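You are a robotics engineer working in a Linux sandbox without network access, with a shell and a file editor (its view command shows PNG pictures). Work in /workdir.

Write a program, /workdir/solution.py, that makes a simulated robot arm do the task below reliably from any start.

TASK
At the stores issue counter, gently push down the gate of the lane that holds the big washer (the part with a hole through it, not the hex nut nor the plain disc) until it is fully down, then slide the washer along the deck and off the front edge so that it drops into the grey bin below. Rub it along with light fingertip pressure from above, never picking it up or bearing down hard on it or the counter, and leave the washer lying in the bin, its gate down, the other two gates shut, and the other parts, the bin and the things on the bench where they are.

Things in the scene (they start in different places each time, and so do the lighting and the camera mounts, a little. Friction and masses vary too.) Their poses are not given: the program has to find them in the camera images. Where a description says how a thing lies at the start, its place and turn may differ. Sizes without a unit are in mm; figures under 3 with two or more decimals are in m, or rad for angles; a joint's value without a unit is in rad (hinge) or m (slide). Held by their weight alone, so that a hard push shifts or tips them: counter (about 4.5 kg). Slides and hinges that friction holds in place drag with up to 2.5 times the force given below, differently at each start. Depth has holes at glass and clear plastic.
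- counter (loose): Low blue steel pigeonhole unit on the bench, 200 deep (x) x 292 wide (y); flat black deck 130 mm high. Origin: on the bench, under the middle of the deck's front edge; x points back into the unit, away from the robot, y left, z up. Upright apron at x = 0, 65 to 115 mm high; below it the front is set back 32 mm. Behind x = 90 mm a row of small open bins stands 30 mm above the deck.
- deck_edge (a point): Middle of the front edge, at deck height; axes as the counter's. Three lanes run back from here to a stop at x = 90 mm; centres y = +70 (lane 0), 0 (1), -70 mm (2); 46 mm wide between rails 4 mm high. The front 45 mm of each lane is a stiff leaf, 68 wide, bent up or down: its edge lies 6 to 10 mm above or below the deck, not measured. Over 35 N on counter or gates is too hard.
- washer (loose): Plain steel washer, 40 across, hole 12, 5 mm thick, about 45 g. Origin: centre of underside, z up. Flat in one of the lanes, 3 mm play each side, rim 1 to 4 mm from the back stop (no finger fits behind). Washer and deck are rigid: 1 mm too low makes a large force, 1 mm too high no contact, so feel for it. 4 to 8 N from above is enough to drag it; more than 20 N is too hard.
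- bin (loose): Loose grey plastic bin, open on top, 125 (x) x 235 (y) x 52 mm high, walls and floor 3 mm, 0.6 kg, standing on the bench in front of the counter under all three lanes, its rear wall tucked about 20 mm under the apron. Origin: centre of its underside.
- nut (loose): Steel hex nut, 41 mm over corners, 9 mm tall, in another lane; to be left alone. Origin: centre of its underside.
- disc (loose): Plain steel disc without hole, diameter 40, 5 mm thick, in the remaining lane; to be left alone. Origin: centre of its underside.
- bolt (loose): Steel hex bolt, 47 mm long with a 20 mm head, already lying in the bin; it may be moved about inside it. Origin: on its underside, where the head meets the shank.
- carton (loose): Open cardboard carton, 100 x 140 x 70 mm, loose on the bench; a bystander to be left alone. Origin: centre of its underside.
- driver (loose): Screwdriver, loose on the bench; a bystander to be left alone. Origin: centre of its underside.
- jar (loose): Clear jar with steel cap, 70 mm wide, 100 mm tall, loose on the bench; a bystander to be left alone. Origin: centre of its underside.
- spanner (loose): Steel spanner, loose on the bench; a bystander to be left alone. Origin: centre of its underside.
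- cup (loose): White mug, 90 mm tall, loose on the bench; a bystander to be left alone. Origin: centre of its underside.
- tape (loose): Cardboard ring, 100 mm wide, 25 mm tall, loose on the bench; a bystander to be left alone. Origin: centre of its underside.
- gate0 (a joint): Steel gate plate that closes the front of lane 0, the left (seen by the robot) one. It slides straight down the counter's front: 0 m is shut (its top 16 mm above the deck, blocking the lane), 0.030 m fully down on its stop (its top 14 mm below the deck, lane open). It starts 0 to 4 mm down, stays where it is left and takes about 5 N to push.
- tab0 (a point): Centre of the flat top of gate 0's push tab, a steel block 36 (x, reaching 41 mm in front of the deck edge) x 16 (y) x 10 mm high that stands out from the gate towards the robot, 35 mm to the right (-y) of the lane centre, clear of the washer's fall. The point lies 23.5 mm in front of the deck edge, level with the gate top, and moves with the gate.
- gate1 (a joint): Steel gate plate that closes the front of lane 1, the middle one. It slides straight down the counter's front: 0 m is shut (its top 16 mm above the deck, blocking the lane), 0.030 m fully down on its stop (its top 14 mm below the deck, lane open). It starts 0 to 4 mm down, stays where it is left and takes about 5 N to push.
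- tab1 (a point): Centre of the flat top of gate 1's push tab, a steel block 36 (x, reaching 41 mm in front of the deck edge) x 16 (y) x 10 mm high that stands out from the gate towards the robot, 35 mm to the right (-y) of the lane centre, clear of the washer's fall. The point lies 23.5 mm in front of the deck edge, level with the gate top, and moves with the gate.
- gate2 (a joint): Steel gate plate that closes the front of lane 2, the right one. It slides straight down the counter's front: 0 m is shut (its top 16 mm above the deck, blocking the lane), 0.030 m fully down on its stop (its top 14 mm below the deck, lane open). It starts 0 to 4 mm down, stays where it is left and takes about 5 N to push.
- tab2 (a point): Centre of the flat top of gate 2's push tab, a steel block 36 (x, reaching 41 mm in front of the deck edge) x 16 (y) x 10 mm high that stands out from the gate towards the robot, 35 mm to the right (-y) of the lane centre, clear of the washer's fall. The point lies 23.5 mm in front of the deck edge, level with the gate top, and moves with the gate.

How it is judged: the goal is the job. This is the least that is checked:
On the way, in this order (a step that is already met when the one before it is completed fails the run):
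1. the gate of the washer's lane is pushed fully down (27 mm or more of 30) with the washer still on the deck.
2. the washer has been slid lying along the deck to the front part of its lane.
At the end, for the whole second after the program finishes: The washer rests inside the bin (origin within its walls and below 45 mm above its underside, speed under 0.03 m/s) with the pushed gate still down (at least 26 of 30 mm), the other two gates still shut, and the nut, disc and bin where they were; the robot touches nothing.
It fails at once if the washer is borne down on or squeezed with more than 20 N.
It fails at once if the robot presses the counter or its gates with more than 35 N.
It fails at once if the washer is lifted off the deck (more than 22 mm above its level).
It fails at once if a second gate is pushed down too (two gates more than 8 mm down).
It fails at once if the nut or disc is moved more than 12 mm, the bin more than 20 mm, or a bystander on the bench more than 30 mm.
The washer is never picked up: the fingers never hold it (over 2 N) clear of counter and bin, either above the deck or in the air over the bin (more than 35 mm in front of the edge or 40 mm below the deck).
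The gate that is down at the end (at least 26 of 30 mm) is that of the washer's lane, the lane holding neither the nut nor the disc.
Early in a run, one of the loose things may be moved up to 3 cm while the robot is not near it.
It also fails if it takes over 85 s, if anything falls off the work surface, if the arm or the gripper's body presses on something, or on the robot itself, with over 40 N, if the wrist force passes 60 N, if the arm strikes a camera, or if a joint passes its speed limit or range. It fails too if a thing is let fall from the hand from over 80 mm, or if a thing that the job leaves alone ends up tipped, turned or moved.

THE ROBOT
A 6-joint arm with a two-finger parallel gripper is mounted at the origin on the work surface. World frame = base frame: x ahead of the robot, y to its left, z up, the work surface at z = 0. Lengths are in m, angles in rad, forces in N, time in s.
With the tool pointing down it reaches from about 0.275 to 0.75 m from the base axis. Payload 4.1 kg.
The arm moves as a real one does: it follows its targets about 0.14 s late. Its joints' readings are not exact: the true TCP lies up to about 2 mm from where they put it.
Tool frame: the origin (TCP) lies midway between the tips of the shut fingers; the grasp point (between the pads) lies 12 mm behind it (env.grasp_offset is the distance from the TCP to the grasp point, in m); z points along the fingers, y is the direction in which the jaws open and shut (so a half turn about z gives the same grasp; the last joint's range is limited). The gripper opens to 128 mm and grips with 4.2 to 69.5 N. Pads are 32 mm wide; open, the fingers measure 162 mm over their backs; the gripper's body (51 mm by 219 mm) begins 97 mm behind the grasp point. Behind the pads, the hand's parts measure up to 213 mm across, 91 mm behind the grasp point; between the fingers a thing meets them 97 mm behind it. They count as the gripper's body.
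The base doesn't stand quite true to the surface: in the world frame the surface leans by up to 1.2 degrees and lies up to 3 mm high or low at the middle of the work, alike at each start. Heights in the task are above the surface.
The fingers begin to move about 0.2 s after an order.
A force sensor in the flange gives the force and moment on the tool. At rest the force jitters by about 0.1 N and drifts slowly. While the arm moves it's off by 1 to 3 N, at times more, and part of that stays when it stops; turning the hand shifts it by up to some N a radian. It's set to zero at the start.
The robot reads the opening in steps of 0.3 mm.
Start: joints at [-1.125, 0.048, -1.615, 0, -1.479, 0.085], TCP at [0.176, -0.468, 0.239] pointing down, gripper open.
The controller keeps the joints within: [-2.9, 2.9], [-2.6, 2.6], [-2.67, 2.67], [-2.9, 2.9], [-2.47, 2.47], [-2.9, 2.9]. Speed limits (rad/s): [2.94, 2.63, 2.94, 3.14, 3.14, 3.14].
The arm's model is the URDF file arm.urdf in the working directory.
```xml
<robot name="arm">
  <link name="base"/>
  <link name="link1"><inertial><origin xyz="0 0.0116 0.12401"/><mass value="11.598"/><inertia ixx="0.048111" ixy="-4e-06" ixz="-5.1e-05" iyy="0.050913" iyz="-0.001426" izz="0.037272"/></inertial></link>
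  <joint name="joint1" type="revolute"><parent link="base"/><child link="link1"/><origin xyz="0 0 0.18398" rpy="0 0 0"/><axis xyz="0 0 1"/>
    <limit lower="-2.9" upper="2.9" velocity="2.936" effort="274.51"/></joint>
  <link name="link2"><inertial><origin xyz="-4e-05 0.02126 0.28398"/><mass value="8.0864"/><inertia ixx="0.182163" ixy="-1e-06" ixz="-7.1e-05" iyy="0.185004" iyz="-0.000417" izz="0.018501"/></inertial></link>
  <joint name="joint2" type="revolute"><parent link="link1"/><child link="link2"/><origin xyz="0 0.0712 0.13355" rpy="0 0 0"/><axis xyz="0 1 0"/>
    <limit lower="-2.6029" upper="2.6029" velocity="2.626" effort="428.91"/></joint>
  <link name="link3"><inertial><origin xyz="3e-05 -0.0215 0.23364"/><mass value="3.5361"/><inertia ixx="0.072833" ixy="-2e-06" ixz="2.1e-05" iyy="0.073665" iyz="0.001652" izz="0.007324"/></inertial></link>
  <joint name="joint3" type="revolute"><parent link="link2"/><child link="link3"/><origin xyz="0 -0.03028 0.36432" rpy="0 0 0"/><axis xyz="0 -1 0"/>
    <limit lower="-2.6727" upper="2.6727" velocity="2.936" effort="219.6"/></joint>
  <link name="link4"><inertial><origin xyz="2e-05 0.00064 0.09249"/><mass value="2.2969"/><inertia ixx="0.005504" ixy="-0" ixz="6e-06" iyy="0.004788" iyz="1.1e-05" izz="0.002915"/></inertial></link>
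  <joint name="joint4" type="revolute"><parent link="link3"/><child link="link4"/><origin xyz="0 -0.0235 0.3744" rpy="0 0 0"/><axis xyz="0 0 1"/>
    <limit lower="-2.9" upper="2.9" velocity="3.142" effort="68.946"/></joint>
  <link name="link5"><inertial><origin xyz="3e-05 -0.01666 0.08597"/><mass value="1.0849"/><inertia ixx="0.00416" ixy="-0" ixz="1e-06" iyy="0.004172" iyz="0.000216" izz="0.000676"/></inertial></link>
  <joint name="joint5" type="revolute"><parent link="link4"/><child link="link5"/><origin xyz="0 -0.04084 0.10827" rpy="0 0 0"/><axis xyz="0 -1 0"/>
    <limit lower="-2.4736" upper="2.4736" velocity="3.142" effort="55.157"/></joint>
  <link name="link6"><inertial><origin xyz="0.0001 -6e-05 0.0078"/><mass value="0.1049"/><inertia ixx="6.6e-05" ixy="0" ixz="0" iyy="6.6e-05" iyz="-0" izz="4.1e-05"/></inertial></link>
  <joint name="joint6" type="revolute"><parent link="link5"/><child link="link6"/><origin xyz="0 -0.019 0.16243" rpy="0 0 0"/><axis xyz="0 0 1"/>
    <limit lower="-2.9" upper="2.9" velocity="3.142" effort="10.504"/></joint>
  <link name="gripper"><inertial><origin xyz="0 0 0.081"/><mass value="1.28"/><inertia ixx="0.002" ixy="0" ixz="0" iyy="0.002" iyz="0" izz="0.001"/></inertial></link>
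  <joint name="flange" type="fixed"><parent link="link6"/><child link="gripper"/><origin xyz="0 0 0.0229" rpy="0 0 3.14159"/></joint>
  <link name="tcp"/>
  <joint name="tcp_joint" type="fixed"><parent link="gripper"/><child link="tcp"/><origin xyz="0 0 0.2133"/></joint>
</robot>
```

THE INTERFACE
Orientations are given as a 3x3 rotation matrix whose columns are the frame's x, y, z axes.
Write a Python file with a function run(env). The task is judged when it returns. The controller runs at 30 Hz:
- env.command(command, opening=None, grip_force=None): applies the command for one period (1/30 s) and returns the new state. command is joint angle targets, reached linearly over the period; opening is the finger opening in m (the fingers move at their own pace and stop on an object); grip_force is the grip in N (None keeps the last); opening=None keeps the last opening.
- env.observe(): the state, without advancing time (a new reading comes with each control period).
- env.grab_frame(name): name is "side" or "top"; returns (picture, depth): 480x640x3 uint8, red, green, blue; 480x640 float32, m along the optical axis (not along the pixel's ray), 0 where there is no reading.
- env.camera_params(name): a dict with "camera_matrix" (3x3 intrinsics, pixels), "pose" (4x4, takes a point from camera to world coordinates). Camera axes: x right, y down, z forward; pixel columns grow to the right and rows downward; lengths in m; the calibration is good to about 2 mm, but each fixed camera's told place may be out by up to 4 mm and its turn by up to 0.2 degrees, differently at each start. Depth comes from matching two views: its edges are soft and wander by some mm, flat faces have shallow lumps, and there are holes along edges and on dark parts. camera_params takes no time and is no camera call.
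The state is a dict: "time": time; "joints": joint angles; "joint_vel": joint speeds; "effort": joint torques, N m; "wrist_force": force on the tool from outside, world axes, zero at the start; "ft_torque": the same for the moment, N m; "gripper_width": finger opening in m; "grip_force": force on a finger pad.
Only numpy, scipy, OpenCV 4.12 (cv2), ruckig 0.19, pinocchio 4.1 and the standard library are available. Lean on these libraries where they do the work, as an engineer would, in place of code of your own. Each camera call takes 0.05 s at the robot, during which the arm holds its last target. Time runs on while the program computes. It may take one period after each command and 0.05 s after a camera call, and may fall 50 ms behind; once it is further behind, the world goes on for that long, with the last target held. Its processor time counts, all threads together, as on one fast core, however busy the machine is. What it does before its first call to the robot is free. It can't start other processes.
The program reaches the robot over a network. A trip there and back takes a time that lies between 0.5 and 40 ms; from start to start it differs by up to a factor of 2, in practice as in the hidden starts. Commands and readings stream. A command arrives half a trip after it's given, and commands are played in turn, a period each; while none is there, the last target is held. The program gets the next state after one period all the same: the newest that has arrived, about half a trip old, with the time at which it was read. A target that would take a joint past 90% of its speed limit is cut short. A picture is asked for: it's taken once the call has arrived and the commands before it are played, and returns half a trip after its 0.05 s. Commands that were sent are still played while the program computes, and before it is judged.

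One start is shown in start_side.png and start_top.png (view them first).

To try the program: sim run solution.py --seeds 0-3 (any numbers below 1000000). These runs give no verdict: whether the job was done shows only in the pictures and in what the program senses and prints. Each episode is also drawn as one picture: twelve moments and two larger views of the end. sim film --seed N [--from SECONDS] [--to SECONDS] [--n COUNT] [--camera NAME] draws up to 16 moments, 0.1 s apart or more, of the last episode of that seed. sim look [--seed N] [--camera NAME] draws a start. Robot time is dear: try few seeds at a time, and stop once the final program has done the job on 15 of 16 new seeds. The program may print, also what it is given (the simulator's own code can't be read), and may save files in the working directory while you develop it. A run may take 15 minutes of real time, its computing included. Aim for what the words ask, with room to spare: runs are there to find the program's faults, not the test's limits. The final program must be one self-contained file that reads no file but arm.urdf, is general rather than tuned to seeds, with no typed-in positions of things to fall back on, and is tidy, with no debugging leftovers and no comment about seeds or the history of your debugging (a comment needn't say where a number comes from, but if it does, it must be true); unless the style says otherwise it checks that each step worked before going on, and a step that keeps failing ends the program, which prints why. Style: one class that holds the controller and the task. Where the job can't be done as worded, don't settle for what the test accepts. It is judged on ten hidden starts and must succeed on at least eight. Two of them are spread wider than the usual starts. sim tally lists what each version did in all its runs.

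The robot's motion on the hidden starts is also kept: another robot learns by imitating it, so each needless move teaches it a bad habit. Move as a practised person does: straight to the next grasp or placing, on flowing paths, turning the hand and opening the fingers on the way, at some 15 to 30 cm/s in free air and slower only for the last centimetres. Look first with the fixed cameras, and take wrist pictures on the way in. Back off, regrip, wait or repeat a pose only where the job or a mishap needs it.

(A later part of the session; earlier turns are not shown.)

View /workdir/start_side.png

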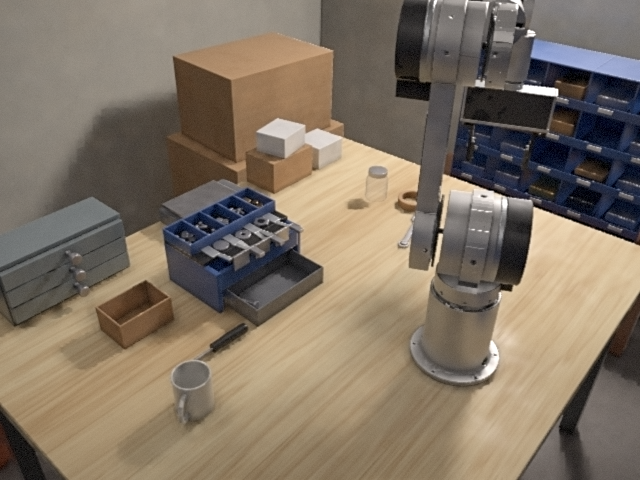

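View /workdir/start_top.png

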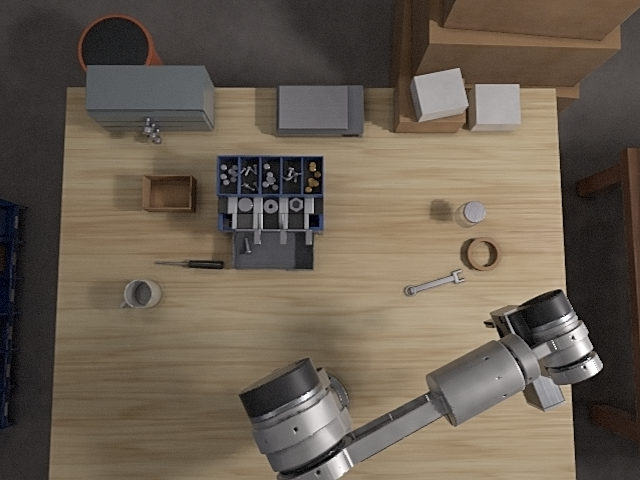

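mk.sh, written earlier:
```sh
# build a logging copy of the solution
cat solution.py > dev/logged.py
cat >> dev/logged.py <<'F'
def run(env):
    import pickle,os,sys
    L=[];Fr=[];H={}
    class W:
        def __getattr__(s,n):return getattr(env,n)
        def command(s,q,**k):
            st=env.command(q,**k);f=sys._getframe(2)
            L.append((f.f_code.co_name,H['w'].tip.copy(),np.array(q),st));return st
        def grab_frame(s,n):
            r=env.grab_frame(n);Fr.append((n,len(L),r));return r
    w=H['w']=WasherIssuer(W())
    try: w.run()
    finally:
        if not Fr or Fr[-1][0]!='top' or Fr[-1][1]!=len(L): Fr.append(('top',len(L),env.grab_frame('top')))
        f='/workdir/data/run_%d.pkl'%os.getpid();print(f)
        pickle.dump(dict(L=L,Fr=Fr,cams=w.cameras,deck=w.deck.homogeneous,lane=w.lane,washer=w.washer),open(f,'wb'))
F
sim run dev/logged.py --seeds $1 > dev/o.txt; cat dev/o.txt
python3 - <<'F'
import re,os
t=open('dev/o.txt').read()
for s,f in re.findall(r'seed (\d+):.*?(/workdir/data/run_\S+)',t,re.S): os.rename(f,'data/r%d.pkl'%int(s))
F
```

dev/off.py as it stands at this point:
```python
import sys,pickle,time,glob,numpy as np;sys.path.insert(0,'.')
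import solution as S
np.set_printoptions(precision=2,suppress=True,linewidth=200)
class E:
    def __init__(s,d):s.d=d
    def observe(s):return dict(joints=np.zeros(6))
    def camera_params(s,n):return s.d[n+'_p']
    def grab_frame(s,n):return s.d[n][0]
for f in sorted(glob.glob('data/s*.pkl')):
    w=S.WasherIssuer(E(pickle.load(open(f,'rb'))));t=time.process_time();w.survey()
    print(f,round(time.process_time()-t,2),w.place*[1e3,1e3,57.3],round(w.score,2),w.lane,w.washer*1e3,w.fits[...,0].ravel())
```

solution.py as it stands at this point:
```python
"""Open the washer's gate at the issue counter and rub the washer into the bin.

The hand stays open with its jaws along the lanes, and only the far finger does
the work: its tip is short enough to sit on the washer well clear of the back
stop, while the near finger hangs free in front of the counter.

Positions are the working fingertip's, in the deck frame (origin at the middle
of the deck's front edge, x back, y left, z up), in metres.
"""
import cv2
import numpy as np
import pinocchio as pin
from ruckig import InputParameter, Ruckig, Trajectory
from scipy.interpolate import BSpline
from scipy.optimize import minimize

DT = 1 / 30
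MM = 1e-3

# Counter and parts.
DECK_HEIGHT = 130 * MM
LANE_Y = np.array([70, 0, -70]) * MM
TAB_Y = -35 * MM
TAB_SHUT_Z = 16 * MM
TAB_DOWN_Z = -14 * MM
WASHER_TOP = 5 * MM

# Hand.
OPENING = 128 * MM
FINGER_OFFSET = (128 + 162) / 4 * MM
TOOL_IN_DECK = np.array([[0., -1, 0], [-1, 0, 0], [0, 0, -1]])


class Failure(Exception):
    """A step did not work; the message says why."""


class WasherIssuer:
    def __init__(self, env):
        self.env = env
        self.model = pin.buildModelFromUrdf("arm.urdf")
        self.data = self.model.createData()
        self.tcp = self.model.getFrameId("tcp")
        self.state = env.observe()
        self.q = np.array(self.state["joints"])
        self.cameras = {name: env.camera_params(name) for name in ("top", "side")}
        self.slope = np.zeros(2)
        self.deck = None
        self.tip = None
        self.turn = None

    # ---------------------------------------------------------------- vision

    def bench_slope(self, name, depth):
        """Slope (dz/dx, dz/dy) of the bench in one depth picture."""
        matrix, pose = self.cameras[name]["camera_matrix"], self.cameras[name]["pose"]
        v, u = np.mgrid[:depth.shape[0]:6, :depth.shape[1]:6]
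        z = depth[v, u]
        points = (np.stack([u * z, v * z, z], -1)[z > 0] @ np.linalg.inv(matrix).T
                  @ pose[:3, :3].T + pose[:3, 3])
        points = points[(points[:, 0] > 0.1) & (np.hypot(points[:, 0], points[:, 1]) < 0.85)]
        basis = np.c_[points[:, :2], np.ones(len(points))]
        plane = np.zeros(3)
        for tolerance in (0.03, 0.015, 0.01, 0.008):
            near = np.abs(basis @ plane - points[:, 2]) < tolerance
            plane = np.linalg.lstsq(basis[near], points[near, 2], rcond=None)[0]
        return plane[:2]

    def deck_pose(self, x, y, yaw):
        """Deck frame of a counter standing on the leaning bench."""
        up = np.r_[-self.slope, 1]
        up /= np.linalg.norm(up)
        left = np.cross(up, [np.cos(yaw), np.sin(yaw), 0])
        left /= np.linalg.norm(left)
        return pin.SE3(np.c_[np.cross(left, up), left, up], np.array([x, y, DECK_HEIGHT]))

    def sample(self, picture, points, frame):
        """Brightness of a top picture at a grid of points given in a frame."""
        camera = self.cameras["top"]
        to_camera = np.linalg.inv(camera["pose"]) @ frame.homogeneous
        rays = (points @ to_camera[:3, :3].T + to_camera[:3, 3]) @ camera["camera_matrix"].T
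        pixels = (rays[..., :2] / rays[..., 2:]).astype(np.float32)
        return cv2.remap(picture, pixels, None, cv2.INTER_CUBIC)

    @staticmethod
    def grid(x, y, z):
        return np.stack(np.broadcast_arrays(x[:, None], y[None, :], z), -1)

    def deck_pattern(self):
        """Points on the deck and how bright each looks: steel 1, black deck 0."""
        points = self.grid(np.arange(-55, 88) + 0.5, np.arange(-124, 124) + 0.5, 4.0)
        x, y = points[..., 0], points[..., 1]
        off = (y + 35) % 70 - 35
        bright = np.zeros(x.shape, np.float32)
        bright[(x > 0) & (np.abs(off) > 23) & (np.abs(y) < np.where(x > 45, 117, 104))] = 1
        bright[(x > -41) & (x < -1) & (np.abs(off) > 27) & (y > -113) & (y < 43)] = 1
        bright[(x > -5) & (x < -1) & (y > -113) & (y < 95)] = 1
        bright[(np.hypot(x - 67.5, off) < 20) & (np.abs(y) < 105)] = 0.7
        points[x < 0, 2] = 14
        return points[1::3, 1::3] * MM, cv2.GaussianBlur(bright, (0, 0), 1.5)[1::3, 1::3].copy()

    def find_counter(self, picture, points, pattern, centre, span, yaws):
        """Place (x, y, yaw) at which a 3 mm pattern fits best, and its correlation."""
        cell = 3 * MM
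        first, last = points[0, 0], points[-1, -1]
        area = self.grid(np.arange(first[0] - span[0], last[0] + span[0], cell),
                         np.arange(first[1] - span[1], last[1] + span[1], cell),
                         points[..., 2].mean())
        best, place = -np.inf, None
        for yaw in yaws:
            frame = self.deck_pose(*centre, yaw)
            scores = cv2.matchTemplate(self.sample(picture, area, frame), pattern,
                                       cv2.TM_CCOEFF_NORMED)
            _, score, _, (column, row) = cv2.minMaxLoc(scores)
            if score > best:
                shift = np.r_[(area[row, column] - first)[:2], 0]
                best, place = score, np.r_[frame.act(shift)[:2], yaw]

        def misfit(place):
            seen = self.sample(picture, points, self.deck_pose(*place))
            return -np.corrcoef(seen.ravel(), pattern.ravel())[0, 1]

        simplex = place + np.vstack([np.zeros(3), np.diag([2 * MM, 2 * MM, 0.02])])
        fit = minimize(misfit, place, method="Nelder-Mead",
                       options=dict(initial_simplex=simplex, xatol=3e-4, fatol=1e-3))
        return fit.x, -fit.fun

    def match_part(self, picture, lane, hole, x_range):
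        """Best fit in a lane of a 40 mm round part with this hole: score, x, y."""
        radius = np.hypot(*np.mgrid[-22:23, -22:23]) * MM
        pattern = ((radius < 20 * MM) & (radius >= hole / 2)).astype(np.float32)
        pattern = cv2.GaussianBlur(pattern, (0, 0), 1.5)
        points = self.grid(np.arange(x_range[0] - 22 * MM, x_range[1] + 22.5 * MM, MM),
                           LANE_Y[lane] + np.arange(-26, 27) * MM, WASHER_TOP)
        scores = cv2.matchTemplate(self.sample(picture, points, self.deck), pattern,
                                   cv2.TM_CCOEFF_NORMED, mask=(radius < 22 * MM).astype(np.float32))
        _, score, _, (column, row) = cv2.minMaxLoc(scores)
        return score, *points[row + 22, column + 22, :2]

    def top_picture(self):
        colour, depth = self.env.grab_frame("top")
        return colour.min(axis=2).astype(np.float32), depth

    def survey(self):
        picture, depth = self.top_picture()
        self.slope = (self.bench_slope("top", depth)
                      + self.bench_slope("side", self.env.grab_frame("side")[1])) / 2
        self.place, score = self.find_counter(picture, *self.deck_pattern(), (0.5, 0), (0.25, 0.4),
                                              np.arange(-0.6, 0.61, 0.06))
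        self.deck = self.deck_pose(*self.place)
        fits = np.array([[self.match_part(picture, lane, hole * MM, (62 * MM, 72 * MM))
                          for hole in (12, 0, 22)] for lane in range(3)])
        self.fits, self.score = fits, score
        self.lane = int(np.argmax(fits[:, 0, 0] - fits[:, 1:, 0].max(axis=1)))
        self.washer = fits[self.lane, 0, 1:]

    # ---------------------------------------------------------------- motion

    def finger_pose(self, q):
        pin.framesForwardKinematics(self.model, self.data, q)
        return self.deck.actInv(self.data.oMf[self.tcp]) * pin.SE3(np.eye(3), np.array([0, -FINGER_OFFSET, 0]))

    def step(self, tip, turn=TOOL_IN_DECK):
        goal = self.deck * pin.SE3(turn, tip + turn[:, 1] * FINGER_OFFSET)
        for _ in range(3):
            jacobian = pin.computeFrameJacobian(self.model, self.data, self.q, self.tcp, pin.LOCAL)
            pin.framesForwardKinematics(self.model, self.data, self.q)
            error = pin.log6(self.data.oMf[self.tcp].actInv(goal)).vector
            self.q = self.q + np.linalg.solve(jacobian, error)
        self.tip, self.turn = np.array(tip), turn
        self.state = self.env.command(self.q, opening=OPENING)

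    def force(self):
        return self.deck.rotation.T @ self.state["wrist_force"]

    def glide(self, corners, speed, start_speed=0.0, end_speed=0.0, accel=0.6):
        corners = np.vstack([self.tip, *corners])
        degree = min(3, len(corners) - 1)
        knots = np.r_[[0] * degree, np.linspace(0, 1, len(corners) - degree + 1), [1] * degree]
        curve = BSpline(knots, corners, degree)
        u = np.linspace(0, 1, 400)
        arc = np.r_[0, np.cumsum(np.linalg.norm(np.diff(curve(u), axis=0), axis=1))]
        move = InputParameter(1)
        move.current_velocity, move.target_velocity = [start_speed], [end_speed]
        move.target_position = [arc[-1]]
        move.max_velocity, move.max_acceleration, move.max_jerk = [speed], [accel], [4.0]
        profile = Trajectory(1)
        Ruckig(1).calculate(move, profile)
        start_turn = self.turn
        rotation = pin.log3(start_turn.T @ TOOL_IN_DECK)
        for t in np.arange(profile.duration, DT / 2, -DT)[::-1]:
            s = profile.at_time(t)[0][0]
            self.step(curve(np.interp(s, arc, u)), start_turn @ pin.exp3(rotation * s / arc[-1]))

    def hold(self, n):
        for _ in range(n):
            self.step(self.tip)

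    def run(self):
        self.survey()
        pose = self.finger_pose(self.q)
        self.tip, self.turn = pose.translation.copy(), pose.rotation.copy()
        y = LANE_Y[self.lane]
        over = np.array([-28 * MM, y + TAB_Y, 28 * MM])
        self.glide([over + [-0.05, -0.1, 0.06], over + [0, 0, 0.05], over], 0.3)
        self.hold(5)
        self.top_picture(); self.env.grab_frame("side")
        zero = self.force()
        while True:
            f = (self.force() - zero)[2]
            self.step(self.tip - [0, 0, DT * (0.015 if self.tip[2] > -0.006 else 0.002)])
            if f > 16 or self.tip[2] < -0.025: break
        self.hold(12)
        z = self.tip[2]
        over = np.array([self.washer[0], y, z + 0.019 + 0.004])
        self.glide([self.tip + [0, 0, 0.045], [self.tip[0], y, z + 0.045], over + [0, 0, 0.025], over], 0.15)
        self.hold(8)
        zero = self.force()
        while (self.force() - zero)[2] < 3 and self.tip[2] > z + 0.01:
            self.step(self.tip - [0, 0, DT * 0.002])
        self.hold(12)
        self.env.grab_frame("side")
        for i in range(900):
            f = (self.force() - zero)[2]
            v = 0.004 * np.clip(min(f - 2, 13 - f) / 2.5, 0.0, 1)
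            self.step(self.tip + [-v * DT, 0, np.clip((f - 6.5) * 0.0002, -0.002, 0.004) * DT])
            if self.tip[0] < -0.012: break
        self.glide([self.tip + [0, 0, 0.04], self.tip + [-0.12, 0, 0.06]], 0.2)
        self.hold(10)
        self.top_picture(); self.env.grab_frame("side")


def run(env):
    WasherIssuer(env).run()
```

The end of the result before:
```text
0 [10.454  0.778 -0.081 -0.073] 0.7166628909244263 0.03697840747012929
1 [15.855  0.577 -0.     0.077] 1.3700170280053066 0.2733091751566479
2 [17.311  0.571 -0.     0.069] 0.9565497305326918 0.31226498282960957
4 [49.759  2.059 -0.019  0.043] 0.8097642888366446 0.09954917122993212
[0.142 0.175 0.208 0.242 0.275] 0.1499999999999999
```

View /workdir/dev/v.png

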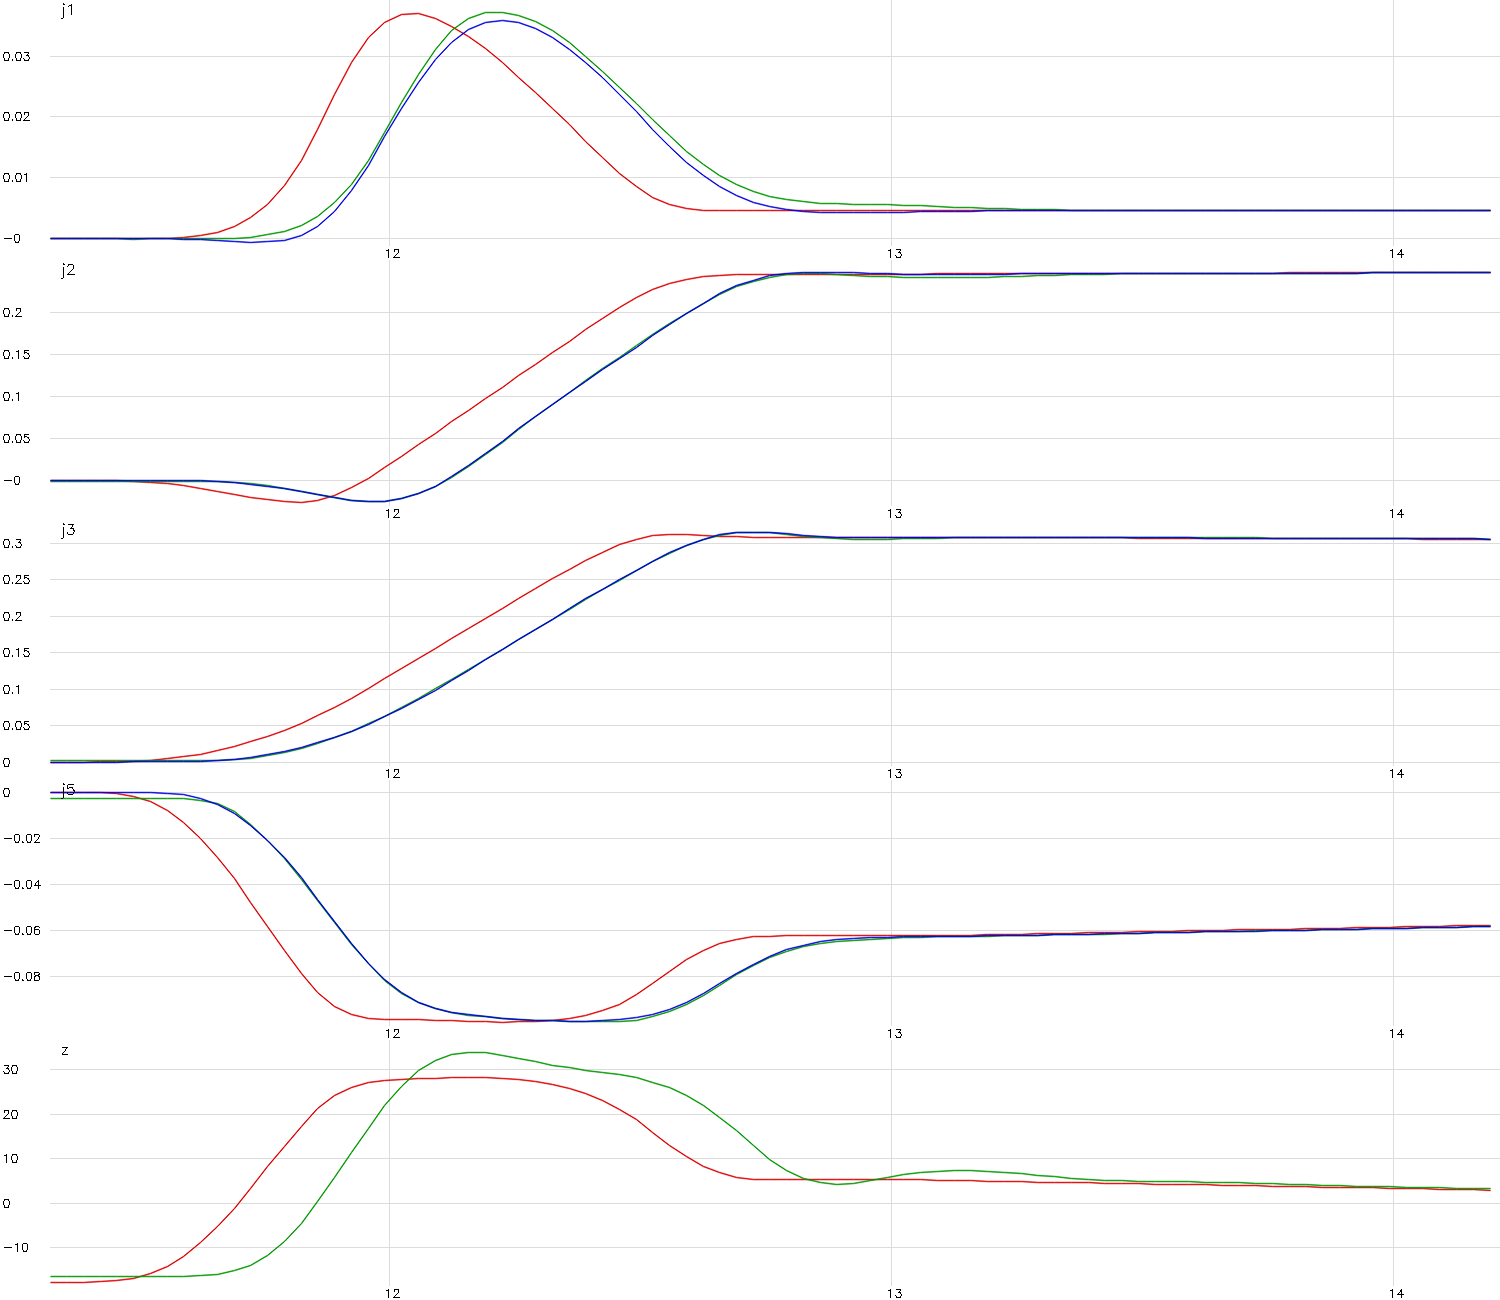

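```bash
cd /workdir; cat > solution.py <<'E'
"""Open the washer's gate at the issue counter and rub the washer into the bin.

The hand stays open with its jaws along the lanes, and only the far finger does
the work: its tip is thin enough to sit on the washer well clear of the back
stop, while the near finger hangs free in front of the counter.

The top camera gives places and touch gives heights. Positions are those of the
working fingertip in the deck frame (origin at the middle of the deck's front
edge, x back, y left, z up), in metres.
"""
from collections import deque

import cv2
import numpy as np
import pinocchio as pin
from ruckig import InputParameter, Ruckig, Trajectory
from scipy.interpolate import BSpline
from scipy.optimize import minimize

DT = 1 / 30
MM = 1e-3
ATTEMPTS = 3

# Counter and parts.
DECK_HEIGHT = 130 * MM
LANE_Y = np.array([70, 0, -70]) * MM
LEAF_LENGTH = 45 * MM
LEAF_BEND = 10 * MM                 # most that a leaf's edge lies off the deck
TAB_Y = -35 * MM                    # from the lane centre
TAB_DOWN_Z = -14 * MM
LEAST_GATE_TRAVEL = 26 * MM
PART_RADIUS = 20 * MM
WASHER_TOP = 5 * MM
WASHER_HOLE = 12 * MM
NUT_HOLE = 22 * MM
BIN_FLOOR_Z = 3 * MM - DECK_HEIGHT

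# Hand.
OPENING = 128 * MM
FINGER_OFFSET = (128 + 162) / 4 * MM        # from the TCP to the middle of a fingertip
TOOL_IN_DECK = np.array([[0., -1, 0], [-1, 0, 0], [0, 0, -1]])
LEAST_REACH = 0.31

# Free motion.
CRUISE_SPEED = 0.3
HOP_SPEED = 0.15
HOVER_Z = 27 * MM                   # clears shut gates and raised leaves
BUMP_FORCE = 15.0

# Pushing the gate.
PUSH_X = -27 * MM
PUSH_SPEED = 22 * MM
SEAT_SPEED = 3 * MM
HEIGHT_DOUBT = 7 * MM               # in the deck's height, before it has been felt
TOUCH_FORCE = 2.5
SEAT_FORCE = 5.0                    # over the gate's drag
MOST_PUSH_FORCE = 22.0

# Rubbing the washer.
LANDING_GAP = 3.5 * MM
LANDING_SPEED = 2.5 * MM
RUB_SPEED = 6.5 * MM
RUB_FORCE = 6.0
RUB_GAIN = 0.2 * MM                 # rise speed per newton of excess force
SLOPE_MEMORY = 1.5 * MM             # travel over which the felt slope is averaged
STEEPEST_SLOPE = 0.25
RELEASE_X = -12 * MM                # the washer's centre is well past the edge here


class Failure(Exception):
    """The job cannot go on; the message says why."""


class WasherIssuer:
    """Perception, arm control and the steps of the job."""

    def __init__(self, env):
        self.model = pin.buildModelFromUrdf("arm.urdf")
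        self.data = self.model.createData()
        self.tcp = self.model.getFrameId("tcp")
        self.deck_points, self.deck_look = self.deck_pattern()
        self.rack_points = self.grid(np.arange(93, 198, 3) * MM, np.arange(-141, 142, 3) * MM, 15 * MM)

        self.env = env
        self.cameras = {name: env.camera_params(name) for name in ("top", "side")}
        self.state = env.observe()
        self.q = np.array(self.state["joints"])     # last joint target
        self.forces = deque([self.state["wrist_force"]], maxlen=8)
        self.tip = self.turn = None                 # last fingertip target and tool orientation

        self.bench_slope = None
        self.place = self.deck = None               # counter's (x, y, yaw) and the deck frame
        self.rack_look = None                       # first view of the bins behind the lanes
        self.lane = self.washer_x = None
        self.tab_top = None                         # height at which the tab was first felt
        self.deck_z = None                          # felt height of the deck

    # ------------------------------------------------------------------ task

    def run(self):
        try:
            self.survey()
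            self.open_gate()
            self.issue_washer()
        except Failure as failure:
            print(f"Stopped: {failure}.")

    def survey(self):
        """Find the counter and the washer's lane."""
        picture, depth = self.top_picture()
        self.bench_slope = (self.fit_bench("top", depth)
                            + self.fit_bench("side", self.env.grab_frame("side")[1])) / 2
        for _ in range(ATTEMPTS):
            if self.find_counter(picture) and self.choose_lane(picture):
                return
            picture, _ = self.top_picture()
        raise Failure("could not make out the counter and the washer's lane")

    def open_gate(self):
        for _ in range(ATTEMPTS):
            over_tab = np.array([PUSH_X, LANE_Y[self.lane] + TAB_Y, HOVER_Z])
            self.glide([np.r_[over_tab[:2], HOVER_Z + 0.045], over_tab], CRUISE_SPEED)
            if self.follow_counter():
                self.glide([over_tab], HOP_SPEED)
            if self.push_tab():
                print(f"Gate {self.lane} is down on its stop.")
                return
            self.withdraw()
            if not self.find_counter(self.top_picture()[0]):
                raise Failure("lost sight of the counter")
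        raise Failure("the gate would not go fully down")

    def issue_washer(self):
        for _ in range(ATTEMPTS):
            if self.land_on_washer():
                self.rub_to_edge()
            self.withdraw()
            picture, _ = self.top_picture()
            self.washer_x = self.washer_in_lane(picture)
            if self.washer_x is None:
                self.confirm_in_bin(picture)
                return
            print(f"The washer is still in its lane, {self.washer_x / MM:.0f} mm from the edge.")
        raise Failure("the washer would not slide off the deck")

    def push_tab(self):
        """Push the tab down until it is felt on its stop; True if it went the whole way."""
        zero = self.resting_force()
        speed, drags, last_z = 0.0, [], self.tip[2]
        while self.tip[2] > TAB_DOWN_Z - HEIGHT_DOUBT:
            earliest_stop = (TAB_DOWN_Z + HEIGHT_DOUBT if self.tab_top is None
                             else self.tab_top - LEAST_GATE_TRAVEL)
            speed = min(speed + 0.15 * DT,
                        np.clip(5 * (self.tip[2] - earliest_stop), SEAT_SPEED, PUSH_SPEED))
            self.step(self.tip - [0, 0, speed * DT])
            force, z = self.upward_force() - zero, self.felt_tip()[2]
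            if force > TOUCH_FORCE:
                drags.append(force)
            elif len(drags) < 4:
                drags, last_z = [], z
            if len(drags) < 4:
                continue
            if self.tab_top is None:
                self.tab_top = last_z
            seated = self.tip[2] < earliest_stop + MM and force > np.median(drags) + SEAT_FORCE
            if seated or force > MOST_PUSH_FORCE:
                self.deck_z = z - TAB_DOWN_Z
                return self.tab_top - z > LEAST_GATE_TRAVEL - MM and abs(self.deck_z) < HEIGHT_DOUBT
        return False

    def land_on_washer(self):
        """Hop over the gate and feel for the washer's top; True on contact."""
        y, top = LANE_Y[self.lane], self.deck_z + WASHER_TOP
        on_leaf = np.clip(1 - (self.washer_x - PART_RADIUS / 2) / LEAF_LENGTH, 0, 1)
        doubt = LANDING_GAP + on_leaf * LEAF_BEND
        start = np.array([self.washer_x + 3 * MM, y, top + doubt])
        high = max(self.deck_z + HOVER_Z + 5 * MM, self.tip[2])
        self.glide([np.r_[self.tip[:2], high], [PUSH_X + 10 * MM, y, high],
                    start + [-12 * MM, 0, 16 * MM], start], HOP_SPEED)
        self.zero = self.resting_force()
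        while self.tip[2] > top - doubt:
            # Landing already under way spares the washer the jolt of joints reversing.
            forward = self.tip[2] < top + doubt - MM and self.tip[0] > self.washer_x - 2 * MM
            self.step(self.tip - LANDING_SPEED * DT * np.array([forward, 0, 1]))
            force = self.upward_force() - self.zero
            if force > TOUCH_FORCE and self.tip[2] < top + doubt - MM:
                return True
            self.zero += 0.1 * np.clip(force, -1.5, 1.5)
        return False

    def rub_to_edge(self):
        """Draw the washer past the edge at a light force, following the leaf by feel."""
        lowest = self.deck_z + WASHER_TOP - LEAF_BEND - 3 * MM
        highest = self.deck_z + WASHER_TOP + LEAF_BEND + 5 * MM
        speed, slope, felt = LANDING_SPEED, 0.0, None
        deadline = self.state["time"] + 25
        while self.tip[0] > RELEASE_X and lowest < self.tip[2] < highest and self.state["time"] < deadline:
            excess = self.upward_force() - self.zero - RUB_FORCE
            previous, felt = felt, self.felt_tip()
            if previous is not None and abs(excess) < 99:
                advance, rise = previous[0] - felt[0], felt[2] - previous[2]
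                slope += (rise - slope * advance) / SLOPE_MEMORY
                slope = np.clip(slope, -STEEPEST_SLOPE, STEEPEST_SLOPE)
            wanted = RUB_SPEED * np.interp(excess, [-5, -2, 2.5, 7], [0.3, 1, 1, 0])
            speed += np.clip(wanted - speed, -0.03 * DT, 0.008 * DT)
            self.step(self.tip + DT * np.array([-speed, 0, slope * speed + RUB_GAIN * excess]))

    def withdraw(self):
        """Lift off and draw back beside the bin, out of the top camera's way."""
        side = np.copysign(1, self.deck.act(np.array([0, LANE_Y[self.lane], 0]))[1])
        clear_z = HOVER_Z + 20 * MM
        hand = self.deck.act(np.array([-0.125 - FINGER_OFFSET, side * 0.15, clear_z]))
        hand[:2] *= max(1, LEAST_REACH / np.hypot(*hand[:2]))
        rest = self.deck.actInv(hand) + [FINGER_OFFSET, 0, 0]
        self.glide([np.r_[self.tip[:2], clear_z], [self.tip[0] - 0.04, self.tip[1], clear_z], rest],
                   CRUISE_SPEED)

    def confirm_in_bin(self, picture):
        """See the washer lying at the same spot in the bin in two pictures running."""
        last = None
        for _ in range(12):
            score, spot = self.match_part(picture, WASHER_HOLE, (-0.115, 0.005), (-0.115, 0.115),
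                                          BIN_FLOOR_Z + WASHER_TOP)
            if score < 0.55:
                spot = None
            elif last is not None and np.linalg.norm(spot - last) < 2 * MM:
                print("The washer lies in the bin.")
                return
            last = spot
            picture, _ = self.top_picture()
        raise Failure("the washer has left the deck, but the camera cannot see it in the bin")

    # ---------------------------------------------------------------- vision

    def top_picture(self):
        """Top view in which bare steel is bright and blue paint dark, and its depth."""
        colour, depth = self.env.grab_frame("top")
        return cv2.min(cv2.min(colour[..., 0], colour[..., 1]), colour[..., 2]).astype(np.float32), depth

    def fit_bench(self, name, depth):
        """Slope (dz/dx, dz/dy) of the bench in one camera's depth picture."""
        matrix, pose = self.cameras[name]["camera_matrix"], self.cameras[name]["pose"]
        v, u = np.mgrid[:depth.shape[0]:6, :depth.shape[1]:6]
        z = depth[v, u]
        points = (np.stack([u * z, v * z, z], -1)[z > 0] @ np.linalg.inv(matrix).T
                  @ pose[:3, :3].T + pose[:3, 3])
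        points = points[(points[:, 0] > 0.1) & (np.hypot(points[:, 0], points[:, 1]) < 0.85)]
        basis = np.c_[points[:, :2], np.ones(len(points))]
        plane = np.zeros(3)
        for tolerance in (0.03, 0.015, 0.01, 0.008):
            near = np.abs(basis @ plane - points[:, 2]) < tolerance
            plane = np.linalg.lstsq(basis[near], points[near, 2], rcond=None)[0]
        return plane[:2]

    def find_counter(self, picture):
        """Search the arm's working area for the rails, gates and tabs; True if found."""
        place, score = self.match_pattern(picture, self.deck_points, self.deck_look,
                                          (0.5, 0), (0.25, 0.4), np.arange(-0.72, 0.73, 0.06))
        if score < 0.5:
            return False
        self.set_place(place)
        self.rack_look = self.sample(picture, self.rack_points, self.deck)
        return True

    def follow_counter(self):
        """Find the counter again by its rear bins, which the hand never hides; True if it moved."""
        place, score = self.match_pattern(self.top_picture()[0], self.rack_points, self.rack_look,
                                          self.place[:2], (0.045, 0.045),
                                          self.place[2] + np.arange(-3, 4) * 0.06)
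        if score < 0.5:
            raise Failure("lost sight of the counter")
        if np.linalg.norm(place[:2] - self.place[:2]) < 3 * MM and abs(place[2] - self.place[2]) < 0.02:
            return False
        self.set_place(place)
        return True

    def choose_lane(self, picture):
        """Pick the lane whose part looks more like the washer than the disc or nut; True if clear."""
        fits = [[self.match_part(picture, hole, (0.035, 0.072), (y - 4 * MM, y + 4 * MM), WASHER_TOP)
                 for hole in (WASHER_HOLE, 0, NUT_HOLE)] for y in LANE_Y]
        leads = [washer[0] - max(disc[0], nut[0]) for washer, disc, nut in fits]
        self.lane = int(np.argmax(leads))
        self.washer_x = fits[self.lane][0][1][0]
        return leads[self.lane] > 0.05

    def washer_in_lane(self, picture):
        """The washer's x if it is still in its lane or on its gate, else None."""
        y = LANE_Y[self.lane]
        score, spot = self.match_part(picture, WASHER_HOLE, (-0.01, 0.072), (y - 4 * MM, y + 4 * MM),
                                      WASHER_TOP)
        return spot[0] if score > 0.55 else None

    def match_part(self, picture, hole, x_range, y_range, z):
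        """Correlation and (x, y) of the best fit of a round part with a hole of this size."""
        radius = np.hypot(*np.mgrid[-22:23, -22:23]) * MM
        look = ((radius < PART_RADIUS) & (radius >= hole / 2)).astype(np.float32)
        points = self.grid(*(np.arange(low - 22 * MM, high + 22.5 * MM, MM)
                             for low, high in (x_range, y_range)), z)
        scores = cv2.matchTemplate(self.sample(picture, points, self.deck),
                                   cv2.GaussianBlur(look, (0, 0), 1.5), cv2.TM_CCOEFF_NORMED,
                                   mask=(radius < 22 * MM).astype(np.float32))
        _, score, _, (column, row) = cv2.minMaxLoc(scores)
        return score, points[row + 22, column + 22, :2]

    def match_pattern(self, picture, points, look, centre, span, yaws):
        """Counter place (x, y, yaw) at which a grid of points looks most as it should, and how well."""
        first, last = points[0, 0], points[-1, -1]
        cell = points[1, 0, 0] - first[0]
        area = self.grid(*(np.arange(first[i] - span[i], last[i] + span[i], cell) for i in (0, 1)),
                         points[..., 2].mean())
        best, place = -np.inf, None
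        for yaw in yaws:
            frame = self.deck_frame(*centre, yaw)
            scores = cv2.matchTemplate(self.sample(picture, area, frame), look, cv2.TM_CCOEFF_NORMED)
            _, score, _, (column, row) = cv2.minMaxLoc(scores)
            if score > best:
                shift = np.r_[(area[row, column] - first)[:2], 0]
                best, place = score, np.r_[frame.act(shift)[:2], yaw]

        def misfit(trial):
            seen = self.sample(picture, points, self.deck_frame(*trial))
            return -np.corrcoef(seen.ravel(), look.ravel())[0, 1]

        simplex = place + np.vstack([np.zeros(3), np.diag([2 * MM, 2 * MM, 0.02])])
        fit = minimize(misfit, place, method="Nelder-Mead",
                       options=dict(initial_simplex=simplex, xatol=5e-4, fatol=1e-3))
        return fit.x, -fit.fun

    def deck_pattern(self):
        """A 3 mm grid of points on the deck and how bright each looks from above (steel 1, black 0)."""
        points = self.grid(np.arange(-55, 88) + 0.5, np.arange(-124, 124) + 0.5, 4.0)     # in mm
        x, y = points[..., 0], points[..., 1]
        off_lane = np.abs((y + 35) % 70 - 35)
        rails = (x > 0) & (off_lane > 23) & (np.abs(y) < np.where(x > 45, 117, 104))
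        tabs = (x > -41) & (x < -1) & (off_lane > 27) & (y > -113) & (y < 43)
        gates = (x > -5) & (x < -1) & (y > -113) & (y < 95)
        parts = (np.hypot(x - 67.5, off_lane) < 20) & (np.abs(y) < 105)
        look = cv2.GaussianBlur(((rails | tabs | gates) + 0.7 * parts).astype(np.float32), (0, 0), 1.5)
        points[x < 0, 2] = 14
        return points[1::3, 1::3] * MM, look[1::3, 1::3].copy()

    def sample(self, picture, points, frame):
        """Brightness of a top picture at a grid of points given in a frame."""
        camera = self.cameras["top"]
        projection = camera["camera_matrix"] @ (np.linalg.inv(camera["pose"]) @ frame.homogeneous)[:3]
        rays = cv2.transform(points, projection)
        return cv2.remap(picture, (rays[..., :2] / rays[..., 2:]).astype(np.float32), None, cv2.INTER_CUBIC)

    @staticmethod
    def grid(x, y, z):
        return np.stack(np.broadcast_arrays(x[:, None], y[None, :], z), -1)

    def deck_frame(self, x, y, yaw):
        """Deck frame of a counter standing at this place on the leaning bench."""
        up = np.r_[-self.bench_slope, 1]
        up /= np.linalg.norm(up)
        left = np.cross(up, [np.cos(yaw), np.sin(yaw), 0])
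        left /= np.linalg.norm(left)
        return pin.SE3(np.c_[np.cross(left, up), left, up], np.array([x, y, DECK_HEIGHT]))

    def set_place(self, place):
        """Adopt a place for the counter, and restate the arm's last target in its frame."""
        self.place, self.deck = place, self.deck_frame(*place)
        self.tip, self.turn = self.finger_pose(self.q)

    # ---------------------------------------------------------------- motion

    def finger_pose(self, q):
        """Fingertip position and tool orientation at these joint angles."""
        pin.framesForwardKinematics(self.model, self.data, q)
        tool = self.deck.actInv(self.data.oMf[self.tcp])
        return tool.act(np.array([0, -FINGER_OFFSET, 0])), tool.rotation.copy()

    def felt_tip(self):
        return self.finger_pose(np.asarray(self.state["joints"]))[0]

    def upward_force(self):
        return self.deck.rotation[:, 2] @ self.forces[-1]

    def resting_force(self):
        """The upward reading over the last few periods, for use as zero while nothing is touched."""
        return self.deck.rotation[:, 2] @ np.mean(self.forces, axis=0)

    def step(self, tip, turn=TOOL_IN_DECK):
        """Command one period of motion to a nearby fingertip pose."""
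        goal = self.deck * pin.SE3(turn, tip + turn[:, 1] * FINGER_OFFSET)
        q = self.q
        for _ in range(3):
            jacobian = pin.computeFrameJacobian(self.model, self.data, q, self.tcp, pin.LOCAL)
            pin.framesForwardKinematics(self.model, self.data, q)
            q = q + np.linalg.solve(jacobian, pin.log6(self.data.oMf[self.tcp].actInv(goal)).vector)
        if (np.any(np.abs(q) > self.model.upperPositionLimit - 0.02)
                or np.any(np.abs(q - self.q) > 0.85 * self.model.velocityLimit * DT)):
            raise Failure("the counter is out of the arm's reach")
        self.q, self.tip, self.turn = q, tip, turn
        self.state = self.env.command(q, opening=OPENING)
        self.forces.append(self.state["wrist_force"])

    def glide(self, corners, speed):
        """Sweep along a curve that rounds off the corners and ends at the last, turning on the way."""
        corners = np.vstack([self.tip, *corners])
        degree = min(3, len(corners) - 1)
        knots = np.r_[[0] * degree, np.linspace(0, 1, len(corners) - degree + 1), [1] * degree]
        curve = BSpline(knots, corners, degree)
        u = np.linspace(0, 1, 400)
        arc = np.r_[0, np.cumsum(np.linalg.norm(np.diff(curve(u), axis=0), axis=1))]

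        move = InputParameter(1)
        move.target_position = [arc[-1]]
        move.max_velocity, move.max_acceleration, move.max_jerk = [speed], [0.5], [1.6]
        profile = Trajectory(1)
        Ruckig(1).calculate(move, profile)

        start_turn = self.turn
        rotation = pin.log3(start_turn.T @ TOOL_IN_DECK)
        force_limit = np.linalg.norm(self.forces[-1]) + BUMP_FORCE
        for t in np.linspace(0, profile.duration, int(profile.duration / DT) + 2)[1:]:
            along = profile.at_time(t)[0][0]
            self.step(curve(np.interp(along, arc, u)), start_turn @ pin.exp3(rotation * along / arc[-1]))
            if np.linalg.norm(self.forces[-1]) > force_limit:
                self.step(*self.finger_pose(np.asarray(self.state["joints"])))
                raise Failure("the hand bumped into something")


def run(env):
    WasherIssuer(env).run()
E
sed -i 's/washer=w.washer)/deck_z=w.deck_z,tab_top=w.tab_top,zero=getattr(w,"zero",0),wx=H.get("wx"))/; s/H\[.w.\].tip.copy(),/H["w"].tip.copy(),/; s/st=env.command(q,\*\*k);/st=env.command(q,**k);H.setdefault("wx",H["w"].washer_x);/' dev/mk.sh
sed -i "s/;t=time.process_time();w.survey()/;t=time.process_time();w.survey();t1=time.process_time();mv=w.follow_counter();t2=time.process_time()/; s/^    print(f.*/    print(f,round(t1-t,2),round(t2-t1,2),mv,w.place*[1e3,1e3,57.3],w.lane,w.washer_x*1e3)/; s/dict(joints=np.zeros(6))/dict(joints=np.zeros(6),wrist_force=np.zeros(3))/" dev/off.py
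python3 dev/off.py && bash dev/mk.sh 1-2 && python3 dev/pl.py 1 && cp dev/v.png dev/v1.png && python3 dev/pl.py 2
```

View /workdir/dev/v1.png

View /workdir/dev/v.png

```text
data/s00.pkl 0.51 0.07 False [535.47  33.71 -11.3 ] 1 65.00000000000006
data/s01.pkl 0.33 0.05 False [456.81 151.27  10.44] 0 67.00000000000006
data/s02.pkl 0.34 0.06 False [ 500.92 -106.87   -9.39] 1 64.00000000000006
data/s03.pkl 0.37 0.06 False [481.91 -20.29   1.91] 2 67.00000000000006
data/s04.pkl 0.34 0.06 False [561.77  -1.58 -10.02] 0 67.00000000000006
data/s05.pkl 0.35 0.07 False [505.57  10.57   7.63] 0 66.00000000000006
data/s06.pkl 0.37 0.07 False [ 504.65 -107.39    4.56] 0 68.00000000000006
data/s07.pkl 0.36 0.06 False [514.94  17.28  -6.36] 2 67.00000000000006
data/s08.pkl 0.34 0.07 False [538.91 123.38   6.43] 1 64.00000000000006
data/s09.pkl 0.38 0.06 False [485.9   30.09   6.16] 0 68.00000000000006
data/s10.pkl 0.34 0.06 False [527.47 -44.39  -8.39] 1 65.00000000000006
data/s11.pkl 0.3 0.05 False [494.74 -92.18 -10.65] 2 67.00000000000006
data/s12.pkl 0.33 0.07 False [512.2  145.1   -7.64] 0 66.00000000000006
data/s13.pkl 0.34 0.07 False [531.71   0.94  -5.4 ] 0 66.00000000000006
data/s14.pkl 0.31 0.07 False [ 545.83 -124.58    8.35] 1 64.00000000000006
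data/s15.pkl 0.35 0.06 False [525.22 141.48 -10.45] 1 64.00000000000006
seed 1: ran (26.16 s)
  peaks (forces smoothed over 0.04 s; joint_speed as a share of its limit): {'wrist_N': 12.94, 'joint_speed': 0.35}
  printed:
    Gate 0 is down on its stop.
    The washer lies in the bin.
    /workdir/data/run_7054.pkl
seed 2: ran (24.05 s)
  peaks (forces smoothed over 0.04 s; joint_speed as a share of its limit): {'wrist_N': 13.58, 'joint_speed': 0.37}
  printed:
    Gate 1 is down on its stop.
    The washer lies in the bin.
    /workdir/data/run_7053.pkl
seed 1 drawn, picture: /workdir/pics/film_21_1.png
seed 2 drawn, picture: /workdir/pics/film_21_2.png
2 run
```

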